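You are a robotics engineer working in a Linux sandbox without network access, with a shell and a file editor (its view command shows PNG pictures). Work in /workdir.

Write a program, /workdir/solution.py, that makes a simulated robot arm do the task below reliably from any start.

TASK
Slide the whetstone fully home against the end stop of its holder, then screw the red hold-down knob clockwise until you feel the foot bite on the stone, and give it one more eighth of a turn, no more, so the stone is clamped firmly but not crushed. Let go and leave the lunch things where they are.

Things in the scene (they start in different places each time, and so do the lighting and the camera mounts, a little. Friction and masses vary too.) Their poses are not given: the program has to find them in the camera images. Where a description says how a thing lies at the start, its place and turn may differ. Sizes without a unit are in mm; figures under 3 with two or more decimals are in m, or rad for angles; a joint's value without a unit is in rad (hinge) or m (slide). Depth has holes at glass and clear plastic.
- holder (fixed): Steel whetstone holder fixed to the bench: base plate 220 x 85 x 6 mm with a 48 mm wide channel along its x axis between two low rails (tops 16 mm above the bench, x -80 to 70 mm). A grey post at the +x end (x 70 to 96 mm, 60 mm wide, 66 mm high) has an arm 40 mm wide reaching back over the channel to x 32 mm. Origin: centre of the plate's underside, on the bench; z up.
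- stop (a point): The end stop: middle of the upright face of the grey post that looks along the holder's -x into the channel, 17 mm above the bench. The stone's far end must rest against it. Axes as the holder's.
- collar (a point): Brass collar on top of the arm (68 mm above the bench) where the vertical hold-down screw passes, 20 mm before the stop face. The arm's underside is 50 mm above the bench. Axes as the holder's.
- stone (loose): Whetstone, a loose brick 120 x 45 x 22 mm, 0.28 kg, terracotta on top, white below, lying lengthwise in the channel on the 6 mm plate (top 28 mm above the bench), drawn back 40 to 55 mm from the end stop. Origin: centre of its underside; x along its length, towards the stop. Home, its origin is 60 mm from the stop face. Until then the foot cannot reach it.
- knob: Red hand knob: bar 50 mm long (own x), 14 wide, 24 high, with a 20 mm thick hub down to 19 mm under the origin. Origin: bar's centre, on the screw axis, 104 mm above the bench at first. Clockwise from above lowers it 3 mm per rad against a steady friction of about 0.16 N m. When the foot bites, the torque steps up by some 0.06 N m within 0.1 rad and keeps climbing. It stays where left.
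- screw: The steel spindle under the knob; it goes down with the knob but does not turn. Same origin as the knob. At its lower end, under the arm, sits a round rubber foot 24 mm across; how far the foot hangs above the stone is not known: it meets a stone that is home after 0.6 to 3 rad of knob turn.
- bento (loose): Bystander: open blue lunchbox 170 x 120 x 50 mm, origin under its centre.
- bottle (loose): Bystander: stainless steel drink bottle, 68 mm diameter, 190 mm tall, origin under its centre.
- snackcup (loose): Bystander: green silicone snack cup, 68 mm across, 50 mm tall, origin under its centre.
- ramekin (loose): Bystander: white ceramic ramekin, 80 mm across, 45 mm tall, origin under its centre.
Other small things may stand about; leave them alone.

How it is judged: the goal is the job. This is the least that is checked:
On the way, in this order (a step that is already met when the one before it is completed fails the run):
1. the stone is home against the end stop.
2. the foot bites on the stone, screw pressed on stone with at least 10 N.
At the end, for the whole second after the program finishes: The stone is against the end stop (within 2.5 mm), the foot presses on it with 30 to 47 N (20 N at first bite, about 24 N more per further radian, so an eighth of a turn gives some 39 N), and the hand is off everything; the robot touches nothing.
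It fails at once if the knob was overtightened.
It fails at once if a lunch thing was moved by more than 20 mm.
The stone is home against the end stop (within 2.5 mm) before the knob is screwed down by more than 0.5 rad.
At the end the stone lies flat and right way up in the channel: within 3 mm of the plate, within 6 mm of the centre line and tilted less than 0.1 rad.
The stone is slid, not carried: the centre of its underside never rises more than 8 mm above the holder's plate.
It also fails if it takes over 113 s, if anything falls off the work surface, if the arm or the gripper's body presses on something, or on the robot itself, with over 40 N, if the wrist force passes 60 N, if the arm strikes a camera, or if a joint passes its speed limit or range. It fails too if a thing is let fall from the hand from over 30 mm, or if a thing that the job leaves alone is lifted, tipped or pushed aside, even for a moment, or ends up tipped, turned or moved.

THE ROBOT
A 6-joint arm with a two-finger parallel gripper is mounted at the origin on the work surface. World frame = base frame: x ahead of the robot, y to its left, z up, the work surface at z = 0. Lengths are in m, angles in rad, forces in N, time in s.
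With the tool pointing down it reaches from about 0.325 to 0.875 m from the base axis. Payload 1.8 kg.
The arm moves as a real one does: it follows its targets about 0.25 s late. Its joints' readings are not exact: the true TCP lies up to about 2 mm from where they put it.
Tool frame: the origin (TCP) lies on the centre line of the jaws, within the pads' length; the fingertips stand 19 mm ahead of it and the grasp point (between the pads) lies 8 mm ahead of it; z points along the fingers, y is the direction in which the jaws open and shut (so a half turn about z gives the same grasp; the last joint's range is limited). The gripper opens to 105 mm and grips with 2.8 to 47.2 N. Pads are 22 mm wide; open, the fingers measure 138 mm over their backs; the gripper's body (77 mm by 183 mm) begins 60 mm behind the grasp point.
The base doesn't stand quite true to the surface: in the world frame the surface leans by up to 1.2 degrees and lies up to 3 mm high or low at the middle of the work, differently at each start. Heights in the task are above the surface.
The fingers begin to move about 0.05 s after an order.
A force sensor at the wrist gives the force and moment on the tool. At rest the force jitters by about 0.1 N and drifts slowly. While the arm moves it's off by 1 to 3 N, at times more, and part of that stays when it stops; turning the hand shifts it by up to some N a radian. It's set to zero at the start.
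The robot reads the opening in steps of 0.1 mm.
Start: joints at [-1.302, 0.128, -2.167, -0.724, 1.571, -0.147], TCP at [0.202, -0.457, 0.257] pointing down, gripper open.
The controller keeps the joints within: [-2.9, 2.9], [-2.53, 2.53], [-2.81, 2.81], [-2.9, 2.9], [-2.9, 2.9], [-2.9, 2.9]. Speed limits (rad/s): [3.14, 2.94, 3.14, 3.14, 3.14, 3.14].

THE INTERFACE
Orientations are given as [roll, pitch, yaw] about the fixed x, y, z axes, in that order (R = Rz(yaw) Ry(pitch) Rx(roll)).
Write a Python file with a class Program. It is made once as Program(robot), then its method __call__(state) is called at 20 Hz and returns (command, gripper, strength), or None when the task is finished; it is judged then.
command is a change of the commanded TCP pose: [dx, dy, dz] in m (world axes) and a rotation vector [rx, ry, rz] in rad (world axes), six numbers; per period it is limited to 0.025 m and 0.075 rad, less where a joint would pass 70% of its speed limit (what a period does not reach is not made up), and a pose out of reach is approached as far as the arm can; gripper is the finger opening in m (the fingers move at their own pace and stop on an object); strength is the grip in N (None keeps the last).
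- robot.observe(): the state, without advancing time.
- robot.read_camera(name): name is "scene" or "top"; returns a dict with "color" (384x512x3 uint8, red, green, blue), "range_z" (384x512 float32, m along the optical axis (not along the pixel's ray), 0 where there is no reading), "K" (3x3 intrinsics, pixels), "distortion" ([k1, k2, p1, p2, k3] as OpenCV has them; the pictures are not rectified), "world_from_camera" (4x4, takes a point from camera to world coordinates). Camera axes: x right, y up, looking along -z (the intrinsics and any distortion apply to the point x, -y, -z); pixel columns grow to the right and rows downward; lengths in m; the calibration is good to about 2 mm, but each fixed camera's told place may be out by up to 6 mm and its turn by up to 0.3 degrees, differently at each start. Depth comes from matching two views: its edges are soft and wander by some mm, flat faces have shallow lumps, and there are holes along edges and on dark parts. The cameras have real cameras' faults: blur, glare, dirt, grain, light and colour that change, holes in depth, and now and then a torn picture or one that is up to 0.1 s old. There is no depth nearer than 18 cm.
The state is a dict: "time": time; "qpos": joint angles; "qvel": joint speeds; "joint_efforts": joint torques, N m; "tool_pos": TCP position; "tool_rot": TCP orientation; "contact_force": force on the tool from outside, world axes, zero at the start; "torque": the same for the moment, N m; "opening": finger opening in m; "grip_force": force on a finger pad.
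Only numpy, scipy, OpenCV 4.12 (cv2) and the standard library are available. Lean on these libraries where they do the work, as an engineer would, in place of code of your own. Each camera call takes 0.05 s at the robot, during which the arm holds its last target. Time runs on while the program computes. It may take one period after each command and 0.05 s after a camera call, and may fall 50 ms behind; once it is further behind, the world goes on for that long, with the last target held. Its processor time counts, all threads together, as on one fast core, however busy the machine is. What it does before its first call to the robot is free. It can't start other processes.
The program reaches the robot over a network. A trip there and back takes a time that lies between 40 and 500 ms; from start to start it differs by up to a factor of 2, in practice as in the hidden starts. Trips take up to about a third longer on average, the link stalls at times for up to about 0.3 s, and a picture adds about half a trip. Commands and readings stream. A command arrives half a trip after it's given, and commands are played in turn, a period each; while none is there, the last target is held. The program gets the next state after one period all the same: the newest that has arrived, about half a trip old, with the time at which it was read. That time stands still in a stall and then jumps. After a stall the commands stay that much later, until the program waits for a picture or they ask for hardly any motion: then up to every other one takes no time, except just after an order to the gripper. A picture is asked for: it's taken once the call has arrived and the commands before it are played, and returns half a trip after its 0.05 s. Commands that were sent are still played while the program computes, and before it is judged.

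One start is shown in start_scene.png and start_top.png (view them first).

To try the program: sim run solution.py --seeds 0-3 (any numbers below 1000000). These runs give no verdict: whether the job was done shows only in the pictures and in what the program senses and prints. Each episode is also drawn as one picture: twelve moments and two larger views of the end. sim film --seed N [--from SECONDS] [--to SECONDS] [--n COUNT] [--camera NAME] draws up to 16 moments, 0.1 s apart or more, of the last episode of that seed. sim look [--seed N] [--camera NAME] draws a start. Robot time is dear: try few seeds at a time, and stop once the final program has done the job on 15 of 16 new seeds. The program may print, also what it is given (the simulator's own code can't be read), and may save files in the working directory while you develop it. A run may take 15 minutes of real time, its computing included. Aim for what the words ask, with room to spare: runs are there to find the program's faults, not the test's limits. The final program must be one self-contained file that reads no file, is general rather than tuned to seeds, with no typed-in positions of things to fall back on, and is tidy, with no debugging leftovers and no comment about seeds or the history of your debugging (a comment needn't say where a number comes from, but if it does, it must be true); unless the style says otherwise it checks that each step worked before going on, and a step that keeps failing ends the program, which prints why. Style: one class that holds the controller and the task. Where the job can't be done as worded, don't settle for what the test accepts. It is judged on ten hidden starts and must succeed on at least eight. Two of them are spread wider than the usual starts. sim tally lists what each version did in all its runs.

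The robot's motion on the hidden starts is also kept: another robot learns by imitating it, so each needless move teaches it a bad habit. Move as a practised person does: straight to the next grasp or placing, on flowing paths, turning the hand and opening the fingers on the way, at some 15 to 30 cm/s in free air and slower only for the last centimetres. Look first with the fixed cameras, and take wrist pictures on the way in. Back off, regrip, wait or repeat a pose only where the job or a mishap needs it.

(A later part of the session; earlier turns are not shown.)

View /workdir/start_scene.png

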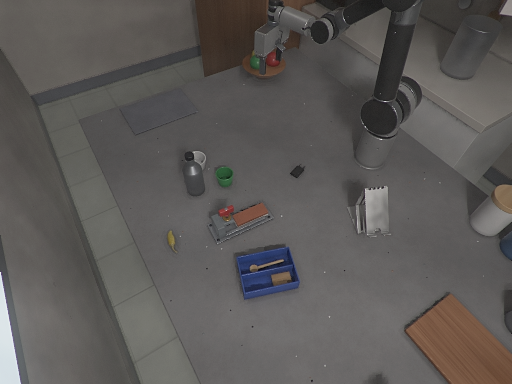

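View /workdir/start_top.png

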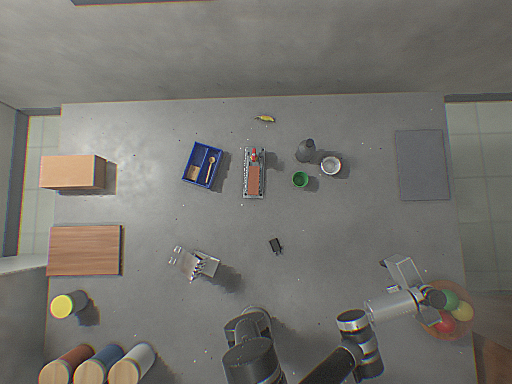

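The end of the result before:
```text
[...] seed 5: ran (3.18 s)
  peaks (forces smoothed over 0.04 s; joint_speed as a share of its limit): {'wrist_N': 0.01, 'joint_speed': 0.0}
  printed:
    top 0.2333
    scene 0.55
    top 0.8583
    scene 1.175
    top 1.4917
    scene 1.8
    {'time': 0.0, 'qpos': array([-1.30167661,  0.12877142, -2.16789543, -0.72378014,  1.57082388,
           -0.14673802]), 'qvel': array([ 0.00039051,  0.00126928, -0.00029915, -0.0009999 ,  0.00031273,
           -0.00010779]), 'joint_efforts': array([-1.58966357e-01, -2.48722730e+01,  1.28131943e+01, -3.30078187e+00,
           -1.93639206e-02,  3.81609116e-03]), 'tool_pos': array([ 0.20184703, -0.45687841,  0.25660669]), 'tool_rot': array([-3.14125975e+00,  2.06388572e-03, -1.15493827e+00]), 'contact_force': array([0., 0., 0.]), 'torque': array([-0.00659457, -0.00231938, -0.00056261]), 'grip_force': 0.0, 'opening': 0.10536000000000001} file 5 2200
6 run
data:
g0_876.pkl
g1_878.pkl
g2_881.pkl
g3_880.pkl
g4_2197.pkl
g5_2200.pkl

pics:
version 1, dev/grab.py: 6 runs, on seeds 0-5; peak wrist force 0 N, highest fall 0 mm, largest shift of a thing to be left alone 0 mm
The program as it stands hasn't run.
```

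```bash
cd /workdir; cat > dev/v1.py <<'E'
import numpy as np, pickle, glob, cv2
np.set_printoptions(precision=4,suppress=True)
rows=[]
for f in sorted(glob.glob('data/g*.pkl')):
    d=pickle.load(open(f,'rb'))
    row=[]
    for n,im in d['im'][:2]:
        print(f,n,im['K'].ravel(),im['distortion']);print(im['world_from_camera'][:3])
        row.append(im['color'][:,:,::-1])
    rows.append(np.hstack(row))
cv2.imwrite('pics/all.png',np.hstack([np.vstack(rows[:3]),np.vstack(rows[3:6])]))
E
python3 dev/v1.py
```

View /workdir/pics/all.png

```text
data/g0_876.pkl top [293.08    0.    257.484   0.    293.168 186.324   0.      0.      1.   ] [-0.0326  0.0369 -0.0002 -0.0002 -0.0128]
[[-0.0073  0.9881 -0.1537  0.3576]
 [-0.9999 -0.0087 -0.008  -0.056 ]
 [-0.0092  0.1536  0.9881  1.2182]]
data/g0_876.pkl scene [330.7413   0.     255.5      0.     330.7413 191.5      0.       0.
   1.    ] [-0.  0.  0.  0.  0.]
[[-0.8412 -0.4331  0.3237  0.8946]
 [ 0.5405 -0.6893  0.4824  0.5328]
 [ 0.0142  0.5807  0.814   1.0318]]
data/g1_878.pkl top [293.08    0.    257.484   0.    293.168 186.324   0.      0.      1.   ] [-0.0326  0.0369 -0.0002 -0.0002 -0.0128]
[[-0.02    0.989  -0.1463  0.3602]
 [-0.9998 -0.0201  0.0004 -0.0305]
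 [-0.0025  0.1463  0.9892  1.2395]]
data/g1_878.pkl scene [330.7413   0.     255.5      0.     330.7413 191.5      0.       0.
   1.    ] [-0.  0.  0.  0.  0.]
[[-0.8256 -0.4445  0.3476  0.9133]
 [ 0.564  -0.6696  0.4832  0.5239]
 [ 0.0179  0.595   0.8035  0.9775]]
data/g2_881.pkl top [293.08    0.    257.484   0.    293.168 186.324   0.      0.      1.   ] [-0.0326  0.0369 -0.0002 -0.0002 -0.0128]
[[ 0.0234  0.9888 -0.1477  0.3396]
 [-0.9996  0.0213 -0.0158 -0.0388]
 [-0.0125  0.148   0.9889  1.2371]]
data/g2_881.pkl scene [330.7413   0.     255.5      0.     330.7413 191.5      0.       0.
   1.    ] [-0.  0.  0.  0.  0.]
[[-0.8322 -0.46    0.3095  0.8926]
 [ 0.5541 -0.6713  0.4923  0.5291]
 [-0.0187  0.5812  0.8135  1.0184]]
data/g3_880.pkl top [293.08    0.    257.484   0.    293.168 186.324   0.      0.      1.   ] [-0.0326  0.0369 -0.0002 -0.0002 -0.0128]
[[ 0.0144  0.9868 -0.1616  0.3468]
 [-0.9998  0.0164  0.011  -0.0321]
 [ 0.0135  0.1614  0.9868  1.241 ]]
data/g3_880.pkl scene [330.7413   0.     255.5      0.     330.7413 191.5      0.       0.
   1.    ] [-0.  0.  0.  0.  0.]
[[-0.8313 -0.4537  0.3212  0.91  ]
 [ 0.5558 -0.6678  0.4952  0.5364]
 [-0.0101  0.5902  0.8072  1.0175]]
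data/g4_2197.pkl top [293.08    0.    257.484   0.    293.168 186.324   0.      0.      1.   ] [-0.0326  0.0369 -0.0002 -0.0002 -0.0128]
[[ 0.0117  0.9882 -0.1529  0.3554]
 [-0.9999  0.01   -0.012  -0.0405]
 [-0.0104  0.153   0.9882  1.2452]]
data/g4_2197.pkl scene [330.7413   0.     255.5      0.     330.7413 191.5      0.       0.
   1.    ] [-0.  0.  0.  0.  0.]
[[-0.8173 -0.4535  0.3555  0.9222]
 [ 0.5763 -0.6474  0.4988  0.5636]
 [ 0.004   0.6125  0.7904  1.0059]]
data/g5_2200.pkl top [293.08    0.    257.484   0.    293.168 186.324   0.      0.      1.   ] [-0.0326  0.0369 -0.0002 -0.0002 -0.0128]
[[-0.0161  0.9887 -0.1493  0.3501]
 [-0.9999 -0.016   0.002  -0.0411]
 [-0.0004  0.1493  0.9888  1.2271]]
data/g5_2200.pkl scene [330.7413   0.     255.5      0.     330.7413 191.5      0.       0.
   1.    ] [-0.  0.  0.  0.  0.]
[[-0.858  -0.4054  0.3155  0.9009]
 [ 0.5131 -0.7056  0.4887  0.5146]
 [ 0.0245  0.5812  0.8134  1.0174]]
```

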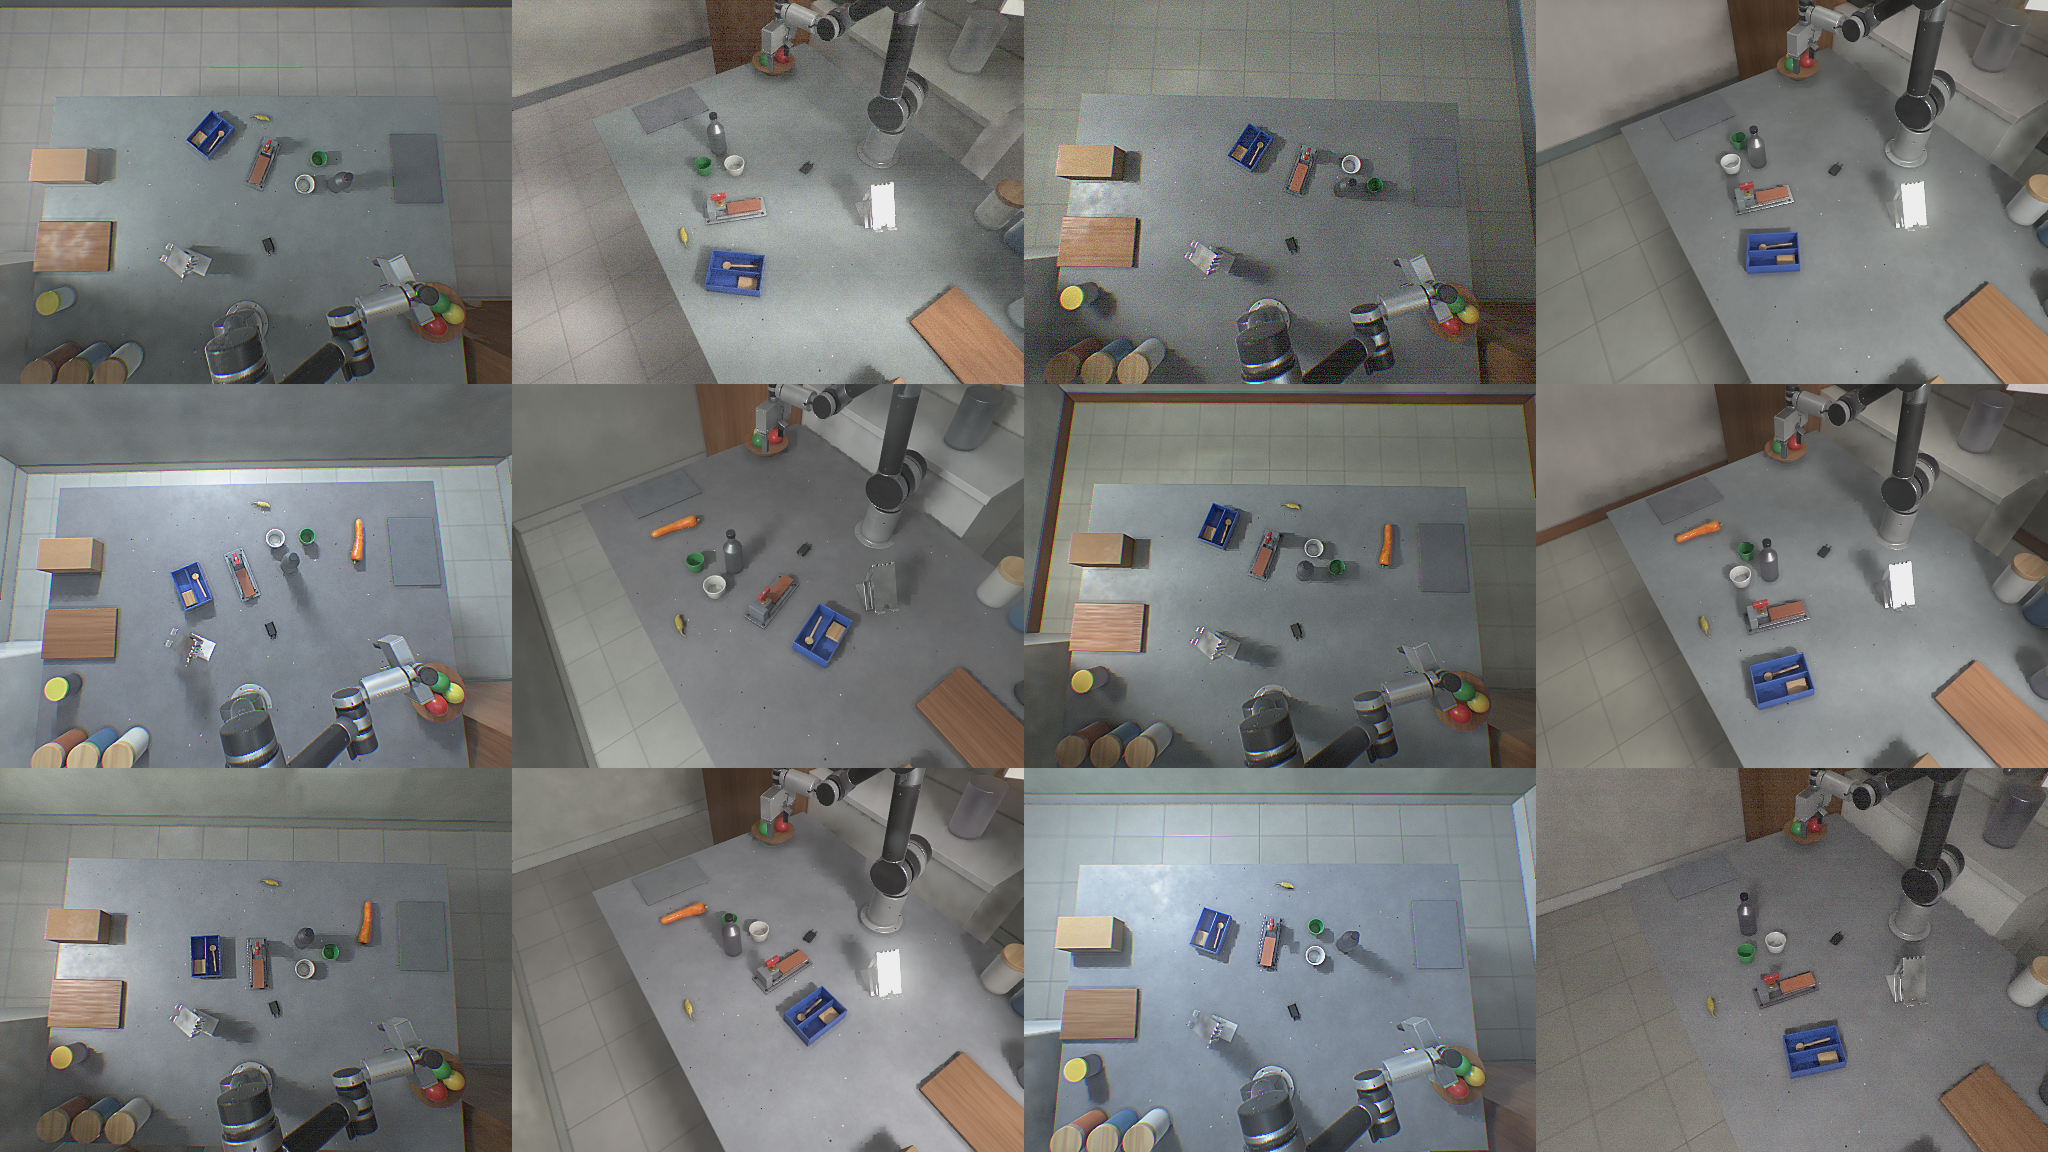

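```bash
cd /workdir; cat > dev/v2.py <<'E'
import numpy as np, pickle, glob, cv2
np.set_printoptions(precision=4,suppress=True)
def cloud(im):
    v,u=np.mgrid[:384,:512]
    n=cv2.undistortPoints(np.stack([u,v],-1).reshape(-1,1,2).astype(np.float32),im['K'],np.array(im['distortion'])).reshape(384,512,2)
    z=im['range_z']; P=np.stack([n[...,0]*z,-n[...,1]*z,-z],-1)
    T=im['world_from_camera']; return P@T[:3,:3].T+T[:3,3]
rows=[]
for f in sorted(glob.glob('data/g*.pkl')):
    d=pickle.load(open(f,'rb'))
    row=[]
    for n,im in d['im'][:2]:
        P=cloud(im);c=im['color'].astype(float)
        m=(c[...,0]>1.6*c[...,1])&(c[...,0]>1.6*c[...,2])&(abs(P[...,1])<.2)&(P[...,0]>.3)&(P[...,2]>.06)&(im['range_z']>0)
        v,u=np.median(np.argwhere(m),0).astype(int)
        if n=='top': v+=15
        else: u+=15;v+=5
        s=np.s_[v-40:v+40,u-40:u+40]
        row.append(cv2.resize(im['color'][s][:,:,::-1],None,fx=6,fy=6,interpolation=cv2.INTER_CUBIC))
        h=cv2.applyColorMap(np.clip((P[...,2]+.015)/.14*255,0,255).astype(np.uint8),cv2.COLORMAP_TURBO);h[im['range_z']==0]=0
        row.append(cv2.resize(h[s],None,fx=6,fy=6,interpolation=cv2.INTER_NEAREST))
    rows.append(np.hstack(row))
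cv2.imwrite('pics/z1.png',np.vstack(rows[:3]));cv2.imwrite('pics/z2.png',np.vstack(rows[3:]))
E
python3 dev/v2.py
```

View /workdir/pics/z1.png

View /workdir/pics/z2.png

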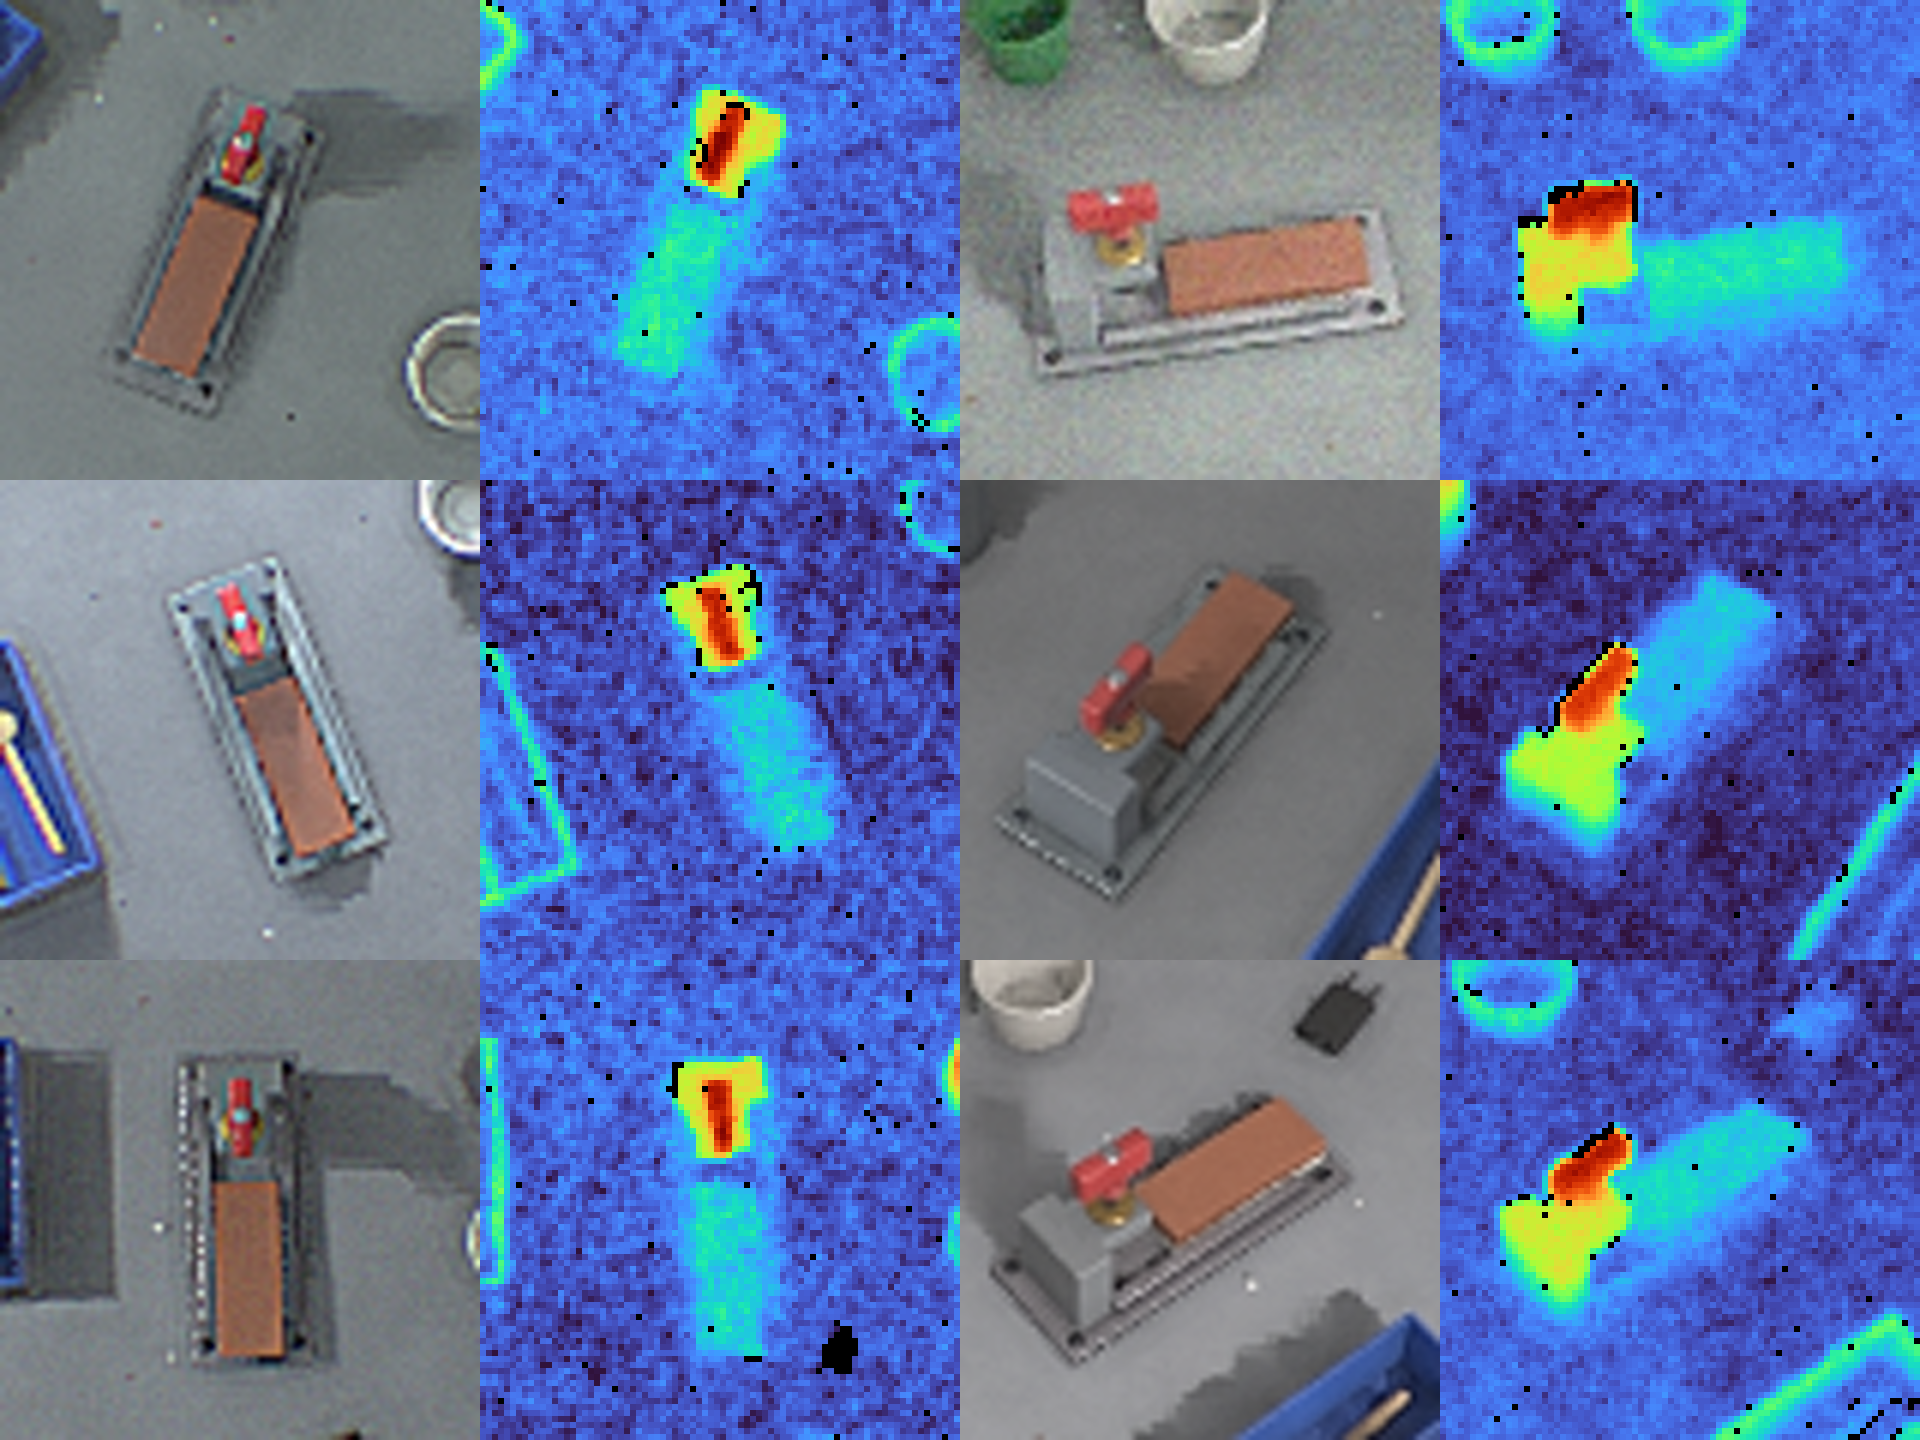

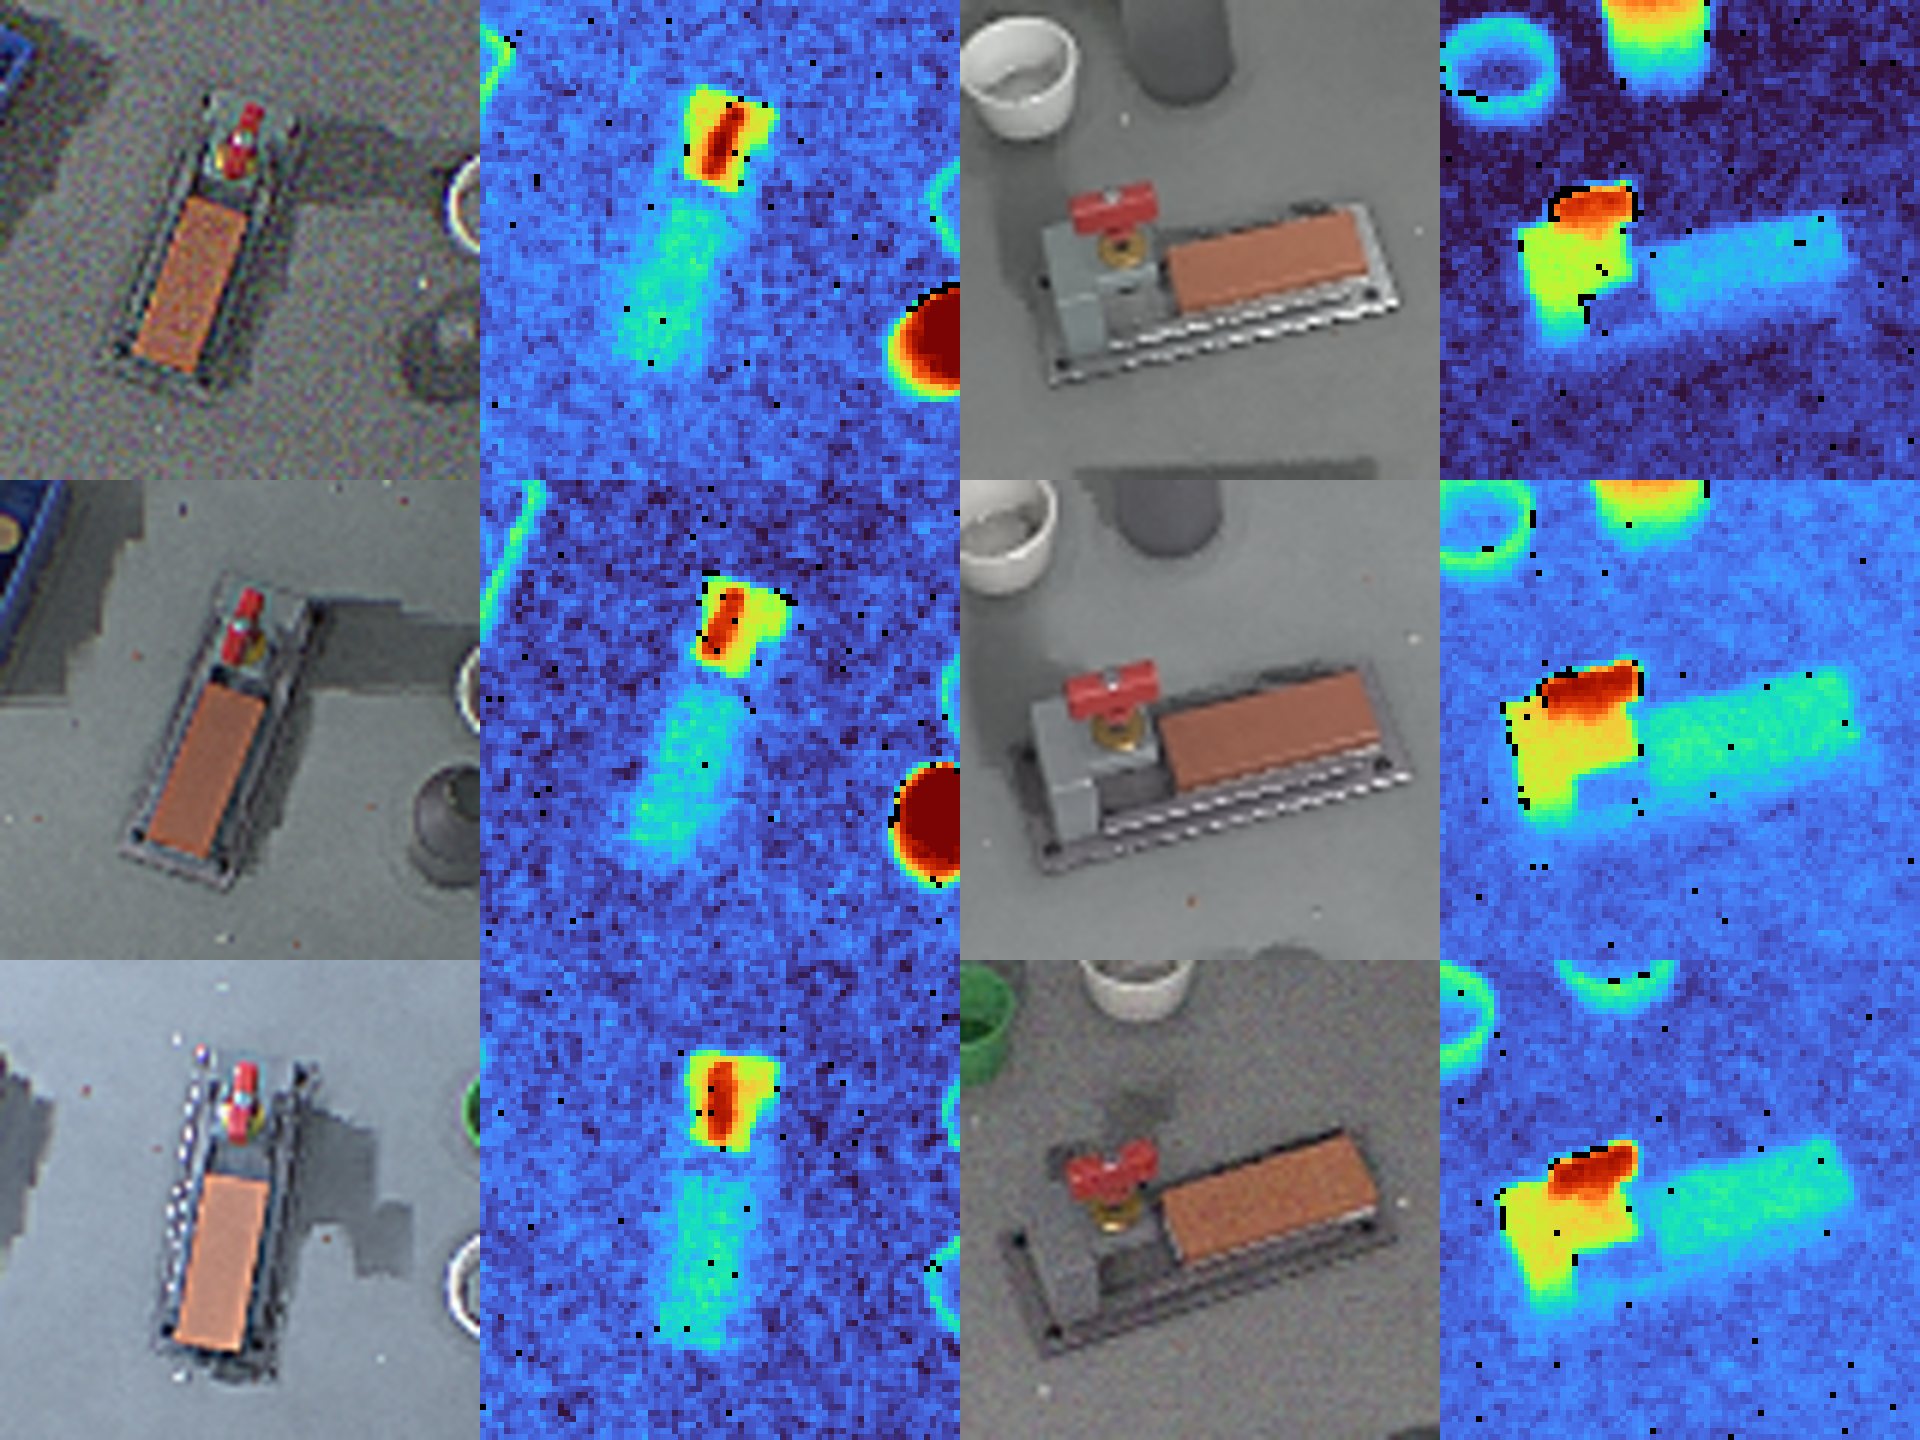

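```bash
cd /workdir; cat > dev/v3.py <<'E'
import numpy as np, pickle, glob, cv2
from scipy import ndimage
np.set_printoptions(precision=4,suppress=True,linewidth=200)
def rays(im):
    v,u=np.mgrid[:384,:512]
    n=cv2.undistortPoints(np.stack([u,v],-1).reshape(-1,1,2).astype(np.float32),im['K'],np.array(im['distortion'])).reshape(384,512,2)
    T=im['world_from_camera']; return np.stack([n[...,0],-n[...,1],-np.ones((384,512))],-1)@T[:3,:3].T,T[:3,3]
out=[]
for f in sorted(glob.glob('data/g*.pkl')):
    d=pickle.load(open(f,'rb'));print(f);row=[]
    for i,(n,im) in enumerate(d['im'][:4]):
        D,o=rays(im);P=o+D*im['range_z'][...,None];ok=im['range_z']>0
        m=ok&(abs(P[...,1])<.45)&(P[...,0]>.2)&(P[...,0]<.78)&(abs(P[...,2])<.03)
        Q=P[m];A=np.c_[Q[:,0]-.55,Q[:,1],np.ones(len(Q))];k=np.ones(len(Q),bool)
        for t in (.015,.008,.006,.006):
            c=np.linalg.lstsq(A[k],Q[k,2],rcond=None)[0];k=abs(A@c-Q[:,2])<t
        H=P[...,2]-(c[0]*(P[...,0]-.55)+c[1]*P[...,1]+c[2])
        col=im['color'].astype(float);r=(col[...,0]-col[...,1])/(col.sum(-1)+30)
        reg=ok&(abs(P[...,1])<.16)&(P[...,0]>.35)&(P[...,0]<.75)
        def big(m):
            l,_=ndimage.label(m);return l==np.argmax(np.bincount(l.ravel())[1:])+1
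        st=big(reg&(r>.07)&(H>.015)&(H<.045)); kn=reg&(r>.15)&(H>.08)
        def at(m,h):
            nn=np.array([-c[0],-c[1],1]);t=(c[2]-.55*c[0]+h-o@nn)/(D[m]@nn);return o+D[m]*t[:,None]
        S=at(st,.028);w,V=np.linalg.eigh(np.cov(S[:,:2].T))
        print(' %5s'%n,'plane',c*1e3,'stone',S.mean(0)*1e3,'ang %.3f'%np.arctan(V[1,1]/V[0,1]),np.sqrt(12*w)*1e3,'H',np.median(H[st]).round(4),'knob',at(kn,.106).mean(0)*1e3,'rgb',np.median(col[st],0),np.median(col[kn],0),np.median(col[m],0))
        if i<2: row.append(cv2.applyColorMap(np.clip(cv2.GaussianBlur(np.clip(H,-.01,.01),(0,0),2)/.016*255+128,0,255).astype(np.uint8),cv2.COLORMAP_TURBO))
    out.append(np.hstack(row))
cv2.imwrite('pics/h.png',np.hstack([np.vstack(out[:3]),np.vstack(out[3:6])]))
E
python3 dev/v3.py
```

View /workdir/pics/h.png

```text
data/g0_876.pkl
   top plane [-0.1497 12.3989  4.8867] stone [613.2447 -53.444   32.2146] ang -0.389 [ 45.562  119.3426] H 0.0263 knob [689.4275 -86.07   109.7986] rgb [132.  94.  78.] [173.  49.  56.] [115. 124. 124.]
 scene plane [-4.3657 14.4369  5.3786] stone [605.9193 -52.0385  32.3832] ang -0.384 [ 51.1938 119.0856] H 0.0255 knob [682.033  -83.5594 109.5959] rgb [178. 123. 102.] [191.   85.   82.5] [153. 158. 156.]
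   top plane [-0.4751 12.6848  4.9092] stone [612.9628 -53.4232  32.2016] ang -0.383 [ 45.6468 118.0681] H 0.0274 knob [687.9887 -85.9697 109.7531] rgb [133.  95.  79.] [172.  49.  56.] [116. 125. 126.]
 scene plane [-4.4337 14.9195  5.417 ] stone [606.3628 -52.3839  32.3856] ang -0.370 [ 52.0039 116.3493] H 0.0256 knob [680.7677 -82.2271 109.6105] rgb [163. 113.  94.] [176.  79.  75.] [155. 160. 158.]
data/g1_878.pkl
   top plane [-17.0586   3.3977  -3.5569] stone [491.7355  23.3286  25.5163] ang 0.357 [ 44.646  120.8825] H 0.0256 knob [575.9385  53.1516 102.1812] rgb [149.5 109.   97.5] [233.  83. 100.] [138. 146. 156.]
 scene plane [-16.7925   2.0528  -8.6864] stone [493.1933  16.1221  20.3006] ang 0.436 [ 45.3269 115.252 ] H 0.0272 knob [584.4961  47.882   96.8326] rgb [125.  85.  70.] [148.  69.  68.] [113. 113. 115.]
   top plane [-17.584    4.1218  -3.4881] stone [490.4904  22.5641  25.6513] ang 0.349 [ 45.1467 120.1259] H 0.0268 knob [575.8361  53.3589 102.2776] rgb [153. 111.  98.] [236.5  84.  100. ] [138. 147. 156.]
 scene plane [-16.5122   2.0213  -8.7102] stone [494.5068  16.5239  20.2395] ang 0.429 [ 44.7527 114.8619] H 0.0275 knob [584.3632  47.8395  96.8191] rgb [130.5  89.   73. ] [156.  72.  72.] [114. 114. 116.]
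data/g2_881.pkl
   top plane [18.3558  2.6276  1.1606] stone [441.6586 -22.9426  27.1116] ang 0.082 [ 44.8809 117.7323] H 0.0262 knob [536.4741 -16.6008 106.8687] rgb [138.  94.  76.] [157.  49.  50.] [117. 122. 126.]
 scene plane [20.8409  4.1542 -0.3667] stone [448.5181 -15.424   25.4542] ang 0.060 [ 51.3473 118.0097] H 0.0276 knob [538.2025  -8.7195 105.3512] rgb [161. 106.  83.] [184.  75.  74.] [150. 150. 153.]
   top plane [18.4957  2.8598  0.9188] stone [442.3212 -23.2708  26.8606] ang 0.071 [ 45.7172 119.307 ] H 0.0264 knob [537.1109 -16.3891 106.6335] rgb [138.  94.  76.] [159.  52.  54.] [117. 122. 126.]
 scene plane [20.6242  3.9432 -0.386 ] stone [447.9698 -15.364   25.4491] ang 0.069 [ 51.3408 119.494 ] H 0.0276 knob [538.9772  -8.2654 105.354 ] rgb [166. 110.  87.] [190.   77.5  76.5] [152. 152. 155.]
data/g3_880.pkl
   top plane [ 7.2462 13.695   4.2655] stone [ 585.6134 -116.8473   30.9234] ang -0.350 [ 45.8467 118.0629] H 0.0255 knob [ 667.1738 -144.1409  109.1406] rgb [153.  99.  76.] [149.5  44.5  56.5] [112. 116. 116.]
 scene plane [ 5.112  19.2404 -5.9618] stone [ 581.4424 -107.8563   20.1237] ang -0.336 [ 52.2701 118.7137] H 0.026 knob [ 662.6762 -136.1522   97.9945] rgb [162.  107.5  86. ] [155.5  63.5  61. ] [131. 133. 133.]
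   top plane [ 6.9904 13.5035  4.2592] stone [ 585.6527 -116.2392   30.9388] ang -0.325 [ 45.2986 118.159 ] H 0.0264 knob [ 666.925  -144.5615  109.1244] rgb [150.  98.  76.] [152.  43.  51.] [111. 114. 114.]
 scene plane [ 5.5814 18.7767 -5.7424] stone [ 580.8786 -107.2255   20.4166] ang -0.335 [ 51.0607 119.2452] H 0.0255 knob [ 662.4295 -136.2235   98.3273] rgb [162. 108.  86.] [157.  63.  62.] [131. 133. 133.]
data/g4_2197.pkl
   top plane [-12.1654  -3.8382  -1.0311] stone [583.5006  57.7586  26.3396] ang -0.338 [ 45.8722 120.9388] H 0.027 knob [668.1466  28.7904 103.421 ] rgb [138.  90.  73.] [152.  42.  47.] [109. 116. 117.]
 scene plane [-14.3338  -2.7374   5.6619] stone [587.4141  62.2468  32.9552] ang -0.339 [ 51.9914 120.6688] H 0.027 knob [670.1211  34.9898 109.8443] rgb [147.  96.  79.] [164.  68.  67.] [134. 138. 139.]
   top plane [-12.475   -2.7228  -1.0666] stone [583.8883  57.609   26.3537] ang -0.345 [ 45.9811 121.1139] H 0.0256 knob [667.0233  29.0006 103.3945] rgb [134.  88.  72.] [162.5  48.5  50. ] [111. 118. 119.]
 scene plane [-14.1174  -2.6535   5.6882] stone [587.2691  62.3784  32.9966] ang -0.347 [ 51.8268 120.8428] H 0.0258 knob [669.731   34.4822 109.9064] rgb [157. 102.  85.] [170.  69.  68.] [137. 140. 140.]
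data/g5_2200.pkl
   top plane [-0.6589 18.3611 -0.7155] stone [546.6007  13.6109  27.5367] ang -0.193 [ 45.5266 118.4129] H 0.0273 knob [639.3489  -3.873  105.1545] rgb [191. 139. 122.] [206.5  82.5  95.5] [136. 149. 164.]
 scene plane [-2.3563 15.0143  2.7775] stone [552.9215  14.9464  30.995 ] ang -0.192 [ 51.0934 119.0009] H 0.0263 knob [644.9785   0.253  108.5575] rgb [152.  98.  75.] [150.   60.   59.5] [115. 114. 115.]
   top plane [-0.259  17.9441 -0.65  ] stone [546.5257  13.8637  27.5997] ang -0.198 [ 44.9495 119.9917] H 0.0258 knob [642.372   -4.4426 105.2464] rgb [191. 139. 122.] [210.5  82.5  95.5] [136. 149. 163.]
 scene plane [-1.56   15.3438  2.7329] stone [552.0244  14.5481  30.953 ] ang -0.183 [ 51.9421 120.0035] H 0.0265 knob [645.2679   0.9393 108.5987] rgb [162. 104.  81.] [159.  66.  62.] [121. 120. 122.]
```

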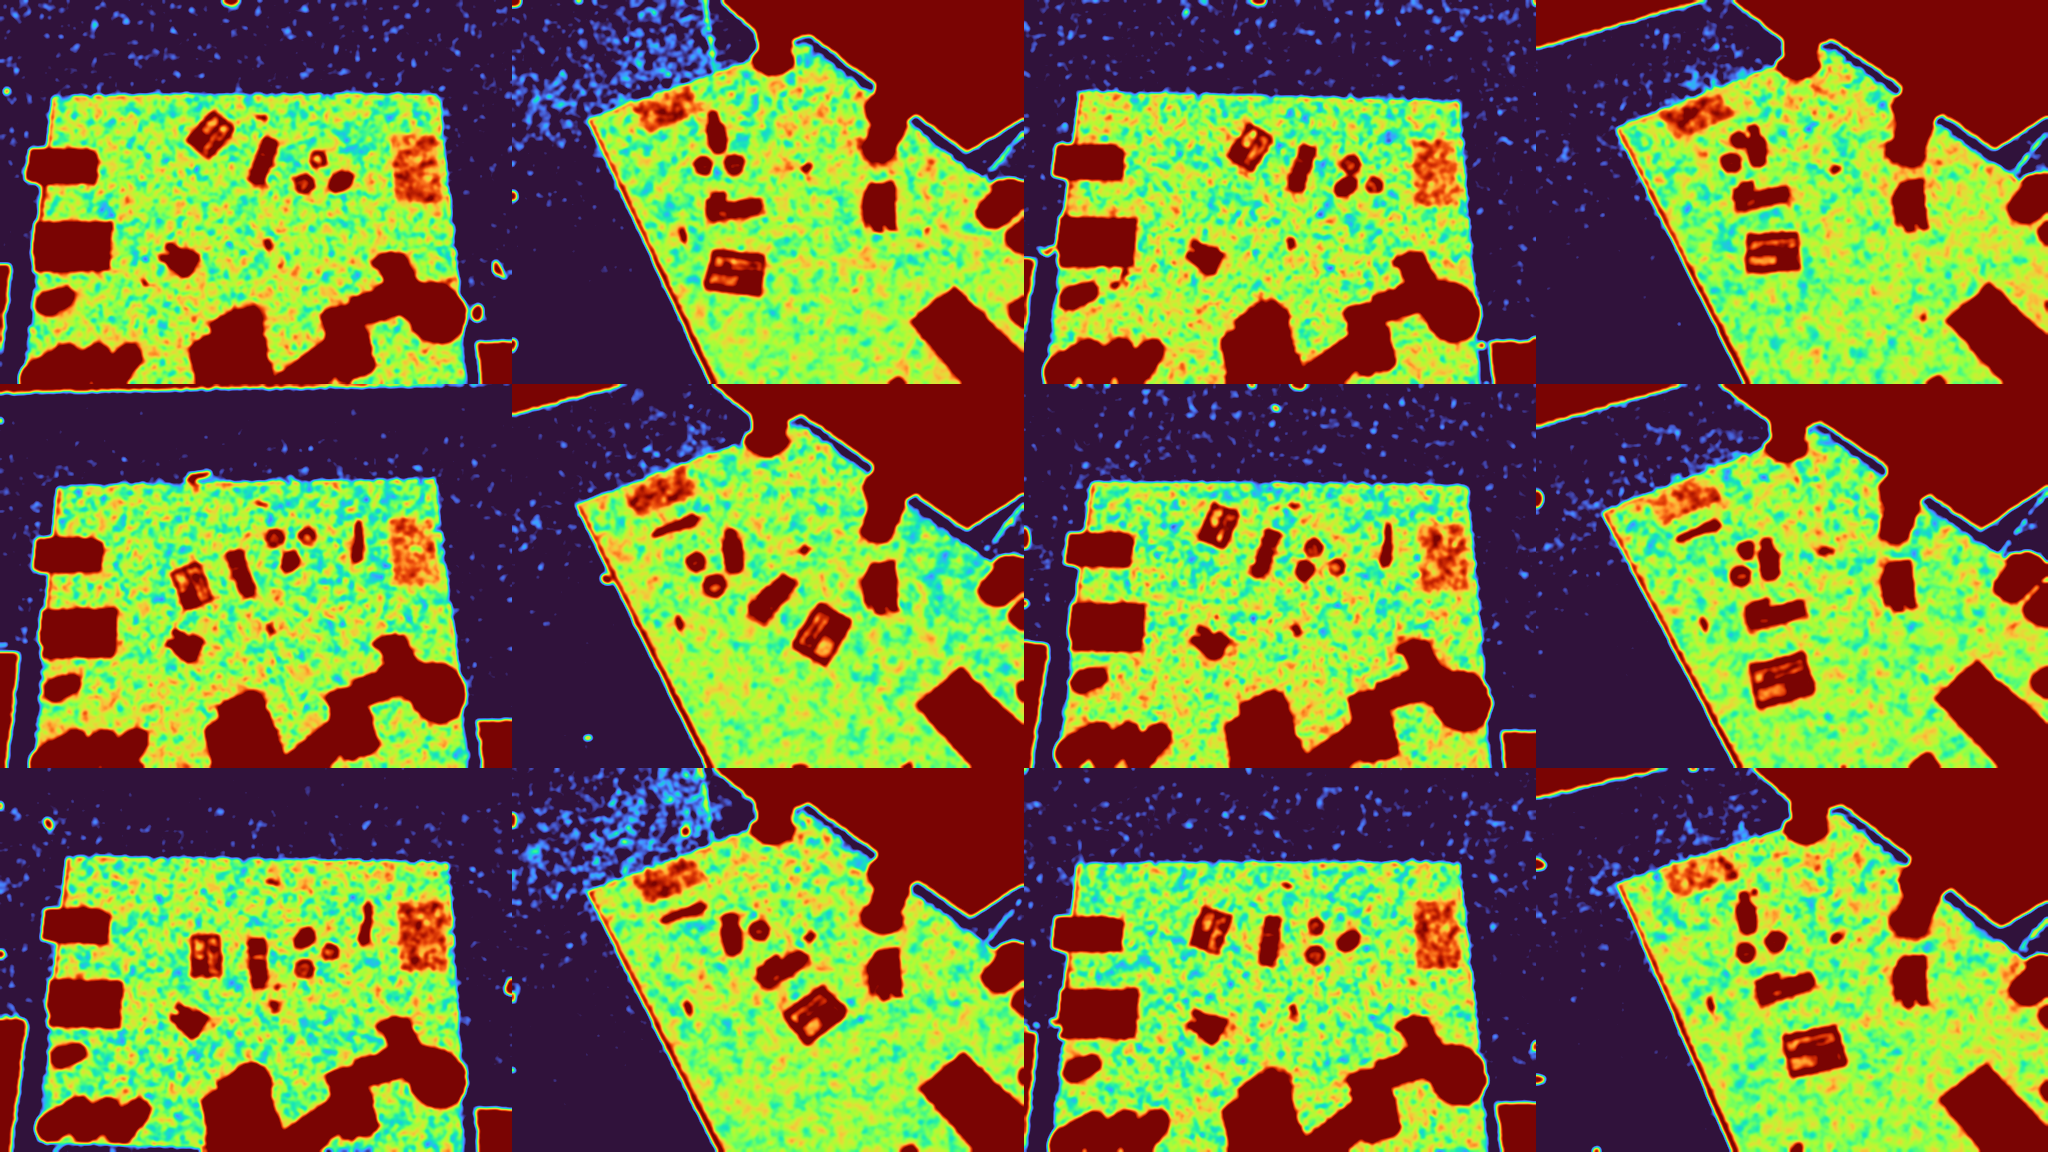

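```bash
cd /workdir; cat > solution.py <<'E'
"""Slide the whetstone home, screw the knob down until it bites, add an eighth of a turn."""
import cv2
import numpy as np
from scipy import ndimage
from scipy.interpolate import BSpline
from scipy.spatial.transform import Rotation

DT = 0.05
UP = np.array([0.0, 0.0, 1.0])

TIP = 0.019
GRASP = 0.008
PAD_HALF = 0.011
STONE_LENGTH, STONE_WIDTH, STONE_TOP = 0.120, 0.045, 0.028
KNOB_HEIGHT, KNOB_TO_STOP, BAR_LENGTH, BAR_WIDTH = 0.104, 0.020, 0.050, 0.014
PITCH = 0.003
PUSH_HEIGHT = 0.017


class Failure(Exception):
    pass


class Program:
    def __init__(self, robot):
        self.robot = robot
        self.state = robot.observe()
        self.pos = np.array(self.state["tool_pos"], float)
        self.rot = Rotation.from_euler("xyz", self.state["tool_rot"])
        self.yaw = self.state["tool_rot"][2]
        self.opening, self.strength = self.state["opening"], 40.0
        self.steps = self.task()

    def __call__(self, state):
        self.state = state
        try:
            pos, self.yaw = next(self.steps)
        except StopIteration:
            return None
        move = pos - self.pos
        turn = (self.frame * Rotation.from_euler("xyz", [np.pi, 0, self.yaw]) * self.rot.inv()).as_rotvec()
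        turn *= min(1.0, 0.074 / max(np.linalg.norm(turn), 1e-9))
        self.pos = self.pos + move
        self.rot = Rotation.from_rotvec(turn) * self.rot
        return np.r_[move, turn], self.opening, self.strength

    def view(self, name):
        shot = self.robot.read_camera(name)
        depth, pose = shot["range_z"], shot["world_from_camera"]
        rows, cols = np.indices(depth.shape, np.float32)
        flat = cv2.undistortPoints(np.dstack([cols, rows]).reshape(-1, 1, 2), shot["K"], np.asarray(shot["distortion"])).reshape(*depth.shape, 2)
        rays = np.dstack([flat[..., 0], -flat[..., 1], -np.ones_like(depth)]) @ pose[:3, :3].T
        eye = pose[:3, 3]
        cloud = eye + rays * depth[..., None]
        reach = np.hypot(cloud[..., 0], cloud[..., 1])
        usable = (depth > 0) & (reach > 0.2) & (reach < 0.9)
        bench = cloud[usable & (abs(cloud[..., 2]) < 0.03)][::5]
        basis, keep = np.c_[bench[:, :2], np.ones(len(bench))], slice(None)
        for limit in (0.012, 0.007, 0.005, 0.005):
            plane = np.linalg.lstsq(basis[keep], bench[keep, 2], rcond=None)[0]
            keep = abs(basis @ plane - bench[:, 2]) < limit
        normal = np.r_[-plane[:2], 1.0]
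        height = cloud @ normal - plane[2]
        rgb = cv2.GaussianBlur(shot["color"].astype(np.float32), (0, 0), 0.6)
        red = (rgb[..., 0] - rgb[..., 1]) / (rgb.sum(-1) + 30)
        red -= np.median(red[usable & (abs(height) < 0.005)])

        def blobs(mask, level):
            labels, count = ndimage.label(mask)
            for k in np.flatnonzero(np.bincount(labels.ravel())[1:] >= 12) + 1:
                r = rays[labels == k]
                p = eye + r * ((plane[2] + level - eye @ normal) / (r @ normal))[:, None]
                var, axes = np.linalg.eigh(np.cov(p[:, :2].T))
                yield p.mean(0), axes[:, 1], np.sqrt(12 * var)
        stones = [b for b in blobs(usable & (red > 0.065) & (height > 0.012) & (height < 0.05), 0.024) if 0.09 < b[2][1] < 0.135 and 0.035 < b[2][0] < 0.06]
        knobs = list(blobs(cv2.morphologyEx((usable & (red > 0.13) & (height > 0.075) & (height < 0.135)).astype(np.uint8), cv2.MORPH_CLOSE, np.ones((3, 3))), KNOB_HEIGHT))
        for s in stones:
            for k in knobs:
                if 0.07 < np.linalg.norm((k[0] - s[0])[:2]) < 0.11:
                    return dict(stone=s[0], knob=k[0], axis=s[1], bar=k[1], plane=plane)

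    def glide(self, points, yaw, speed=0.28, end_speed=0.0):
        pts = np.array([self.pos] + list(points))
        k = min(3, len(pts) - 1)
        knots = np.r_[np.zeros(k), np.linspace(0, 1, len(pts) - k + 1), np.ones(k)]
        path = BSpline(knots, pts, k)(np.linspace(0, 1, 200))
        arc = np.r_[0, np.cumsum(np.linalg.norm(np.diff(path, axis=0), axis=1))]
        yaw0 = self.yaw
        T = max(1.5 * arc[-1] / speed, 1.5 * abs(yaw - yaw0) / 1.2, 0.4)
        n = int(T / DT) + 1
        for i in range(1, n + 1):
            u = i / n
            u = u * u * (3 - 2 * u)
            w = min(1, u / 0.97)
            yield np.array([np.interp(u * arc[-1], arc, c) for c in path.T]), yaw0 + (yaw - yaw0) * w

    def hold(self, t):
        for _ in range(round(t / DT)):
            yield self.pos, self.yaw

    def task(self):
        views = [self.view(n) for n in ("top", "scene")]
        print(views)
        stone, knob, plane = (np.mean([v[k] for v in views], 0) for k in ("stone", "knob", "plane"))
        n = np.r_[-plane[:2], 1.0]
        n /= np.linalg.norm(n)
        self.frame = Rotation.from_rotvec(np.cross(UP, n))
        psi = np.arctan2(*(knob - stone)[1::-1])
        ax = self.frame.apply([np.cos(psi), np.sin(psi), 0])
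        base = knob - n * KNOB_HEIGHT
        base[2] *= 0.5
        at = lambda x, z: base + ax * x + n * z
        rear = (stone - n * 0.024 - base) @ ax - 0.06
        self.opening = 0.0
        x0 = rear - PAD_HALF - 0.015
        z = PUSH_HEIGHT + TIP
        self.phase = 1
        yield from self.glide([(self.pos + at(x0, 0.26)) / 2, at(x0, 0.26), at(x0, 0.15), at(x0, z)], psi)
        self.phase = 2
        home = KNOB_TO_STOP - STONE_LENGTH - PAD_HALF
        yield from self.glide([at(home - 0.010, z)], psi, 0.06)
        f0 = self.state["contact_force"] @ ax
        self.phase = 3
        for _ in range(100):
            if f0 - self.state["contact_force"] @ ax > 7:
                break
            yield self.pos + ax * 0.006 * DT, psi
        yield from self.hold(0.8)
        xh = (self.state["tool_pos"] - base) @ ax
        print("home err", xh - home, "cmd", (self.pos - base) @ ax - home)
        base = base + ax * (xh - home)
        self.phase = 4
        yield from self.glide([at(home - 0.01, z + 0.02)], psi)
        self.opening = 0.08
        zg = KNOB_HEIGHT + 0.002 + GRASP
        yield from self.glide([at(home - 0.01, 0.17), at(0, 0.18), at(0, 0.16), at(0, zg)], psi + np.pi / 2)
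        yield from self.hold(0.6)
        self.phase = 5
        w0 = self.state["contact_force"].copy()
        self.opening = 0.0
        yield from self.hold(1.2)
        self.phase = 6
        y0 = self.yaw
        m = []
        bite = None
        for i in range(250):
            f = self.state["contact_force"] - w0
            f -= n * (f @ n)
            a = y0 - self.yaw
            if i > 12:
                m.append(self.state["torque"] @ n)
            if bite is None and len(m) > 8 and np.mean(m[-3:]) > np.median(m) + 0.045:
                bite = (y0 - self.state["tool_rot"][2]) % (2 * np.pi) - 0.08
                print("bite", bite)
            d = 0.02 if bite is None else min(0.02, bite + np.pi / 4 - a)
            if d < 1e-6 or a > 3.9 or np.linalg.norm(f) > 35:
                break
            yield self.pos - n * PITCH * d + f * 0.0002 * DT, self.yaw - d
        self.phase = 7
        yield from self.hold(1.0)
        self.opening = 0.08
        yield from self.hold(0.6)
        yield from self.glide([self.pos + n * 0.06], self.yaw)
E
cat > dev/tail.py <<'E'

import pickle as _p, os as _o, time as _t
_Base = Program
class _Rob:
    def __init__(s, r): s.r = r; s.im = []
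    def observe(s): return s.r.observe()
    def read_camera(s, n):
        x = s.r.read_camera(n); s.im.append((n, x)); return x
class Program(_Base):
    def __init__(s, robot):
        s._log = []; s._r = _Rob(robot); s.phase = 0
        super().__init__(s._r)
    def __call__(s, state):
        out = super().__call__(state)
        g = s.steps; names = []
        while g is not None and hasattr(g, 'gi_code'):
            names.append(g.gi_code.co_name); g = g.gi_yieldfrom
        s._log.append(dict(state, cmd=s.pos.copy(), cyaw=s.yaw, phase=s.phase, cop=s.opening, where='/'.join(names[1:])))
        if out is None:
            f = '/workdir/data/r%d_%d.pkl' % (len(_o.listdir('/workdir/data')), _o.getpid())
            _p.dump(dict(log=s._log, im=s._r.im), open(f, 'wb')); print(f)
        return out
E
cat > dev/run.sh <<'E'
cd /workdir; cat solution.py dev/tail.py > dev/logged.py; sim run dev/logged.py --seeds $1
E
sh dev/run.sh 1; ls pics
```

```text
seed 1: ran (25.1 s)
  peaks (forces smoothed over 0.04 s; joint_speed as a share of its limit): {'wrist_N': 39.08, 'joint_speed': 0.35}
  printed:
    [{'stone': array([0.49121118, 0.02315421, 0.02164899]), 'knob': array([0.57609787, 0.0538949 , 0.10028713]), 'axis': array([-0.93621398, -0.35143049]), 'bar': array([-0.9431652 , -0.33232426]), 'plane': array([-0.01757639,  0.00423353,  0.00618469])}, {'stone': array([0.49140382, 0.01364015, 0.01626719]), 'knob': array([0.58339984, 0.04772153, 0.09489504]), 'axis': array([-0.91006494, -0.41446568]), 'bar': array([-0.91469826, -0.40413747]), 'plane': array([-1.56068802e-02,  1.86698269e-03, -8.89995091e-05])}]
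    home err 0.0004047736317917272 cmd 0.0035000248009971063
    bite 2.6669710494766536
    /workdir/data/r6_2967.pkl
seed 1 drawn, picture: /workdir/pics/film_7_1.png
1 run
all.png
film_7_1.png
h.png
z1.png
z2.png
```

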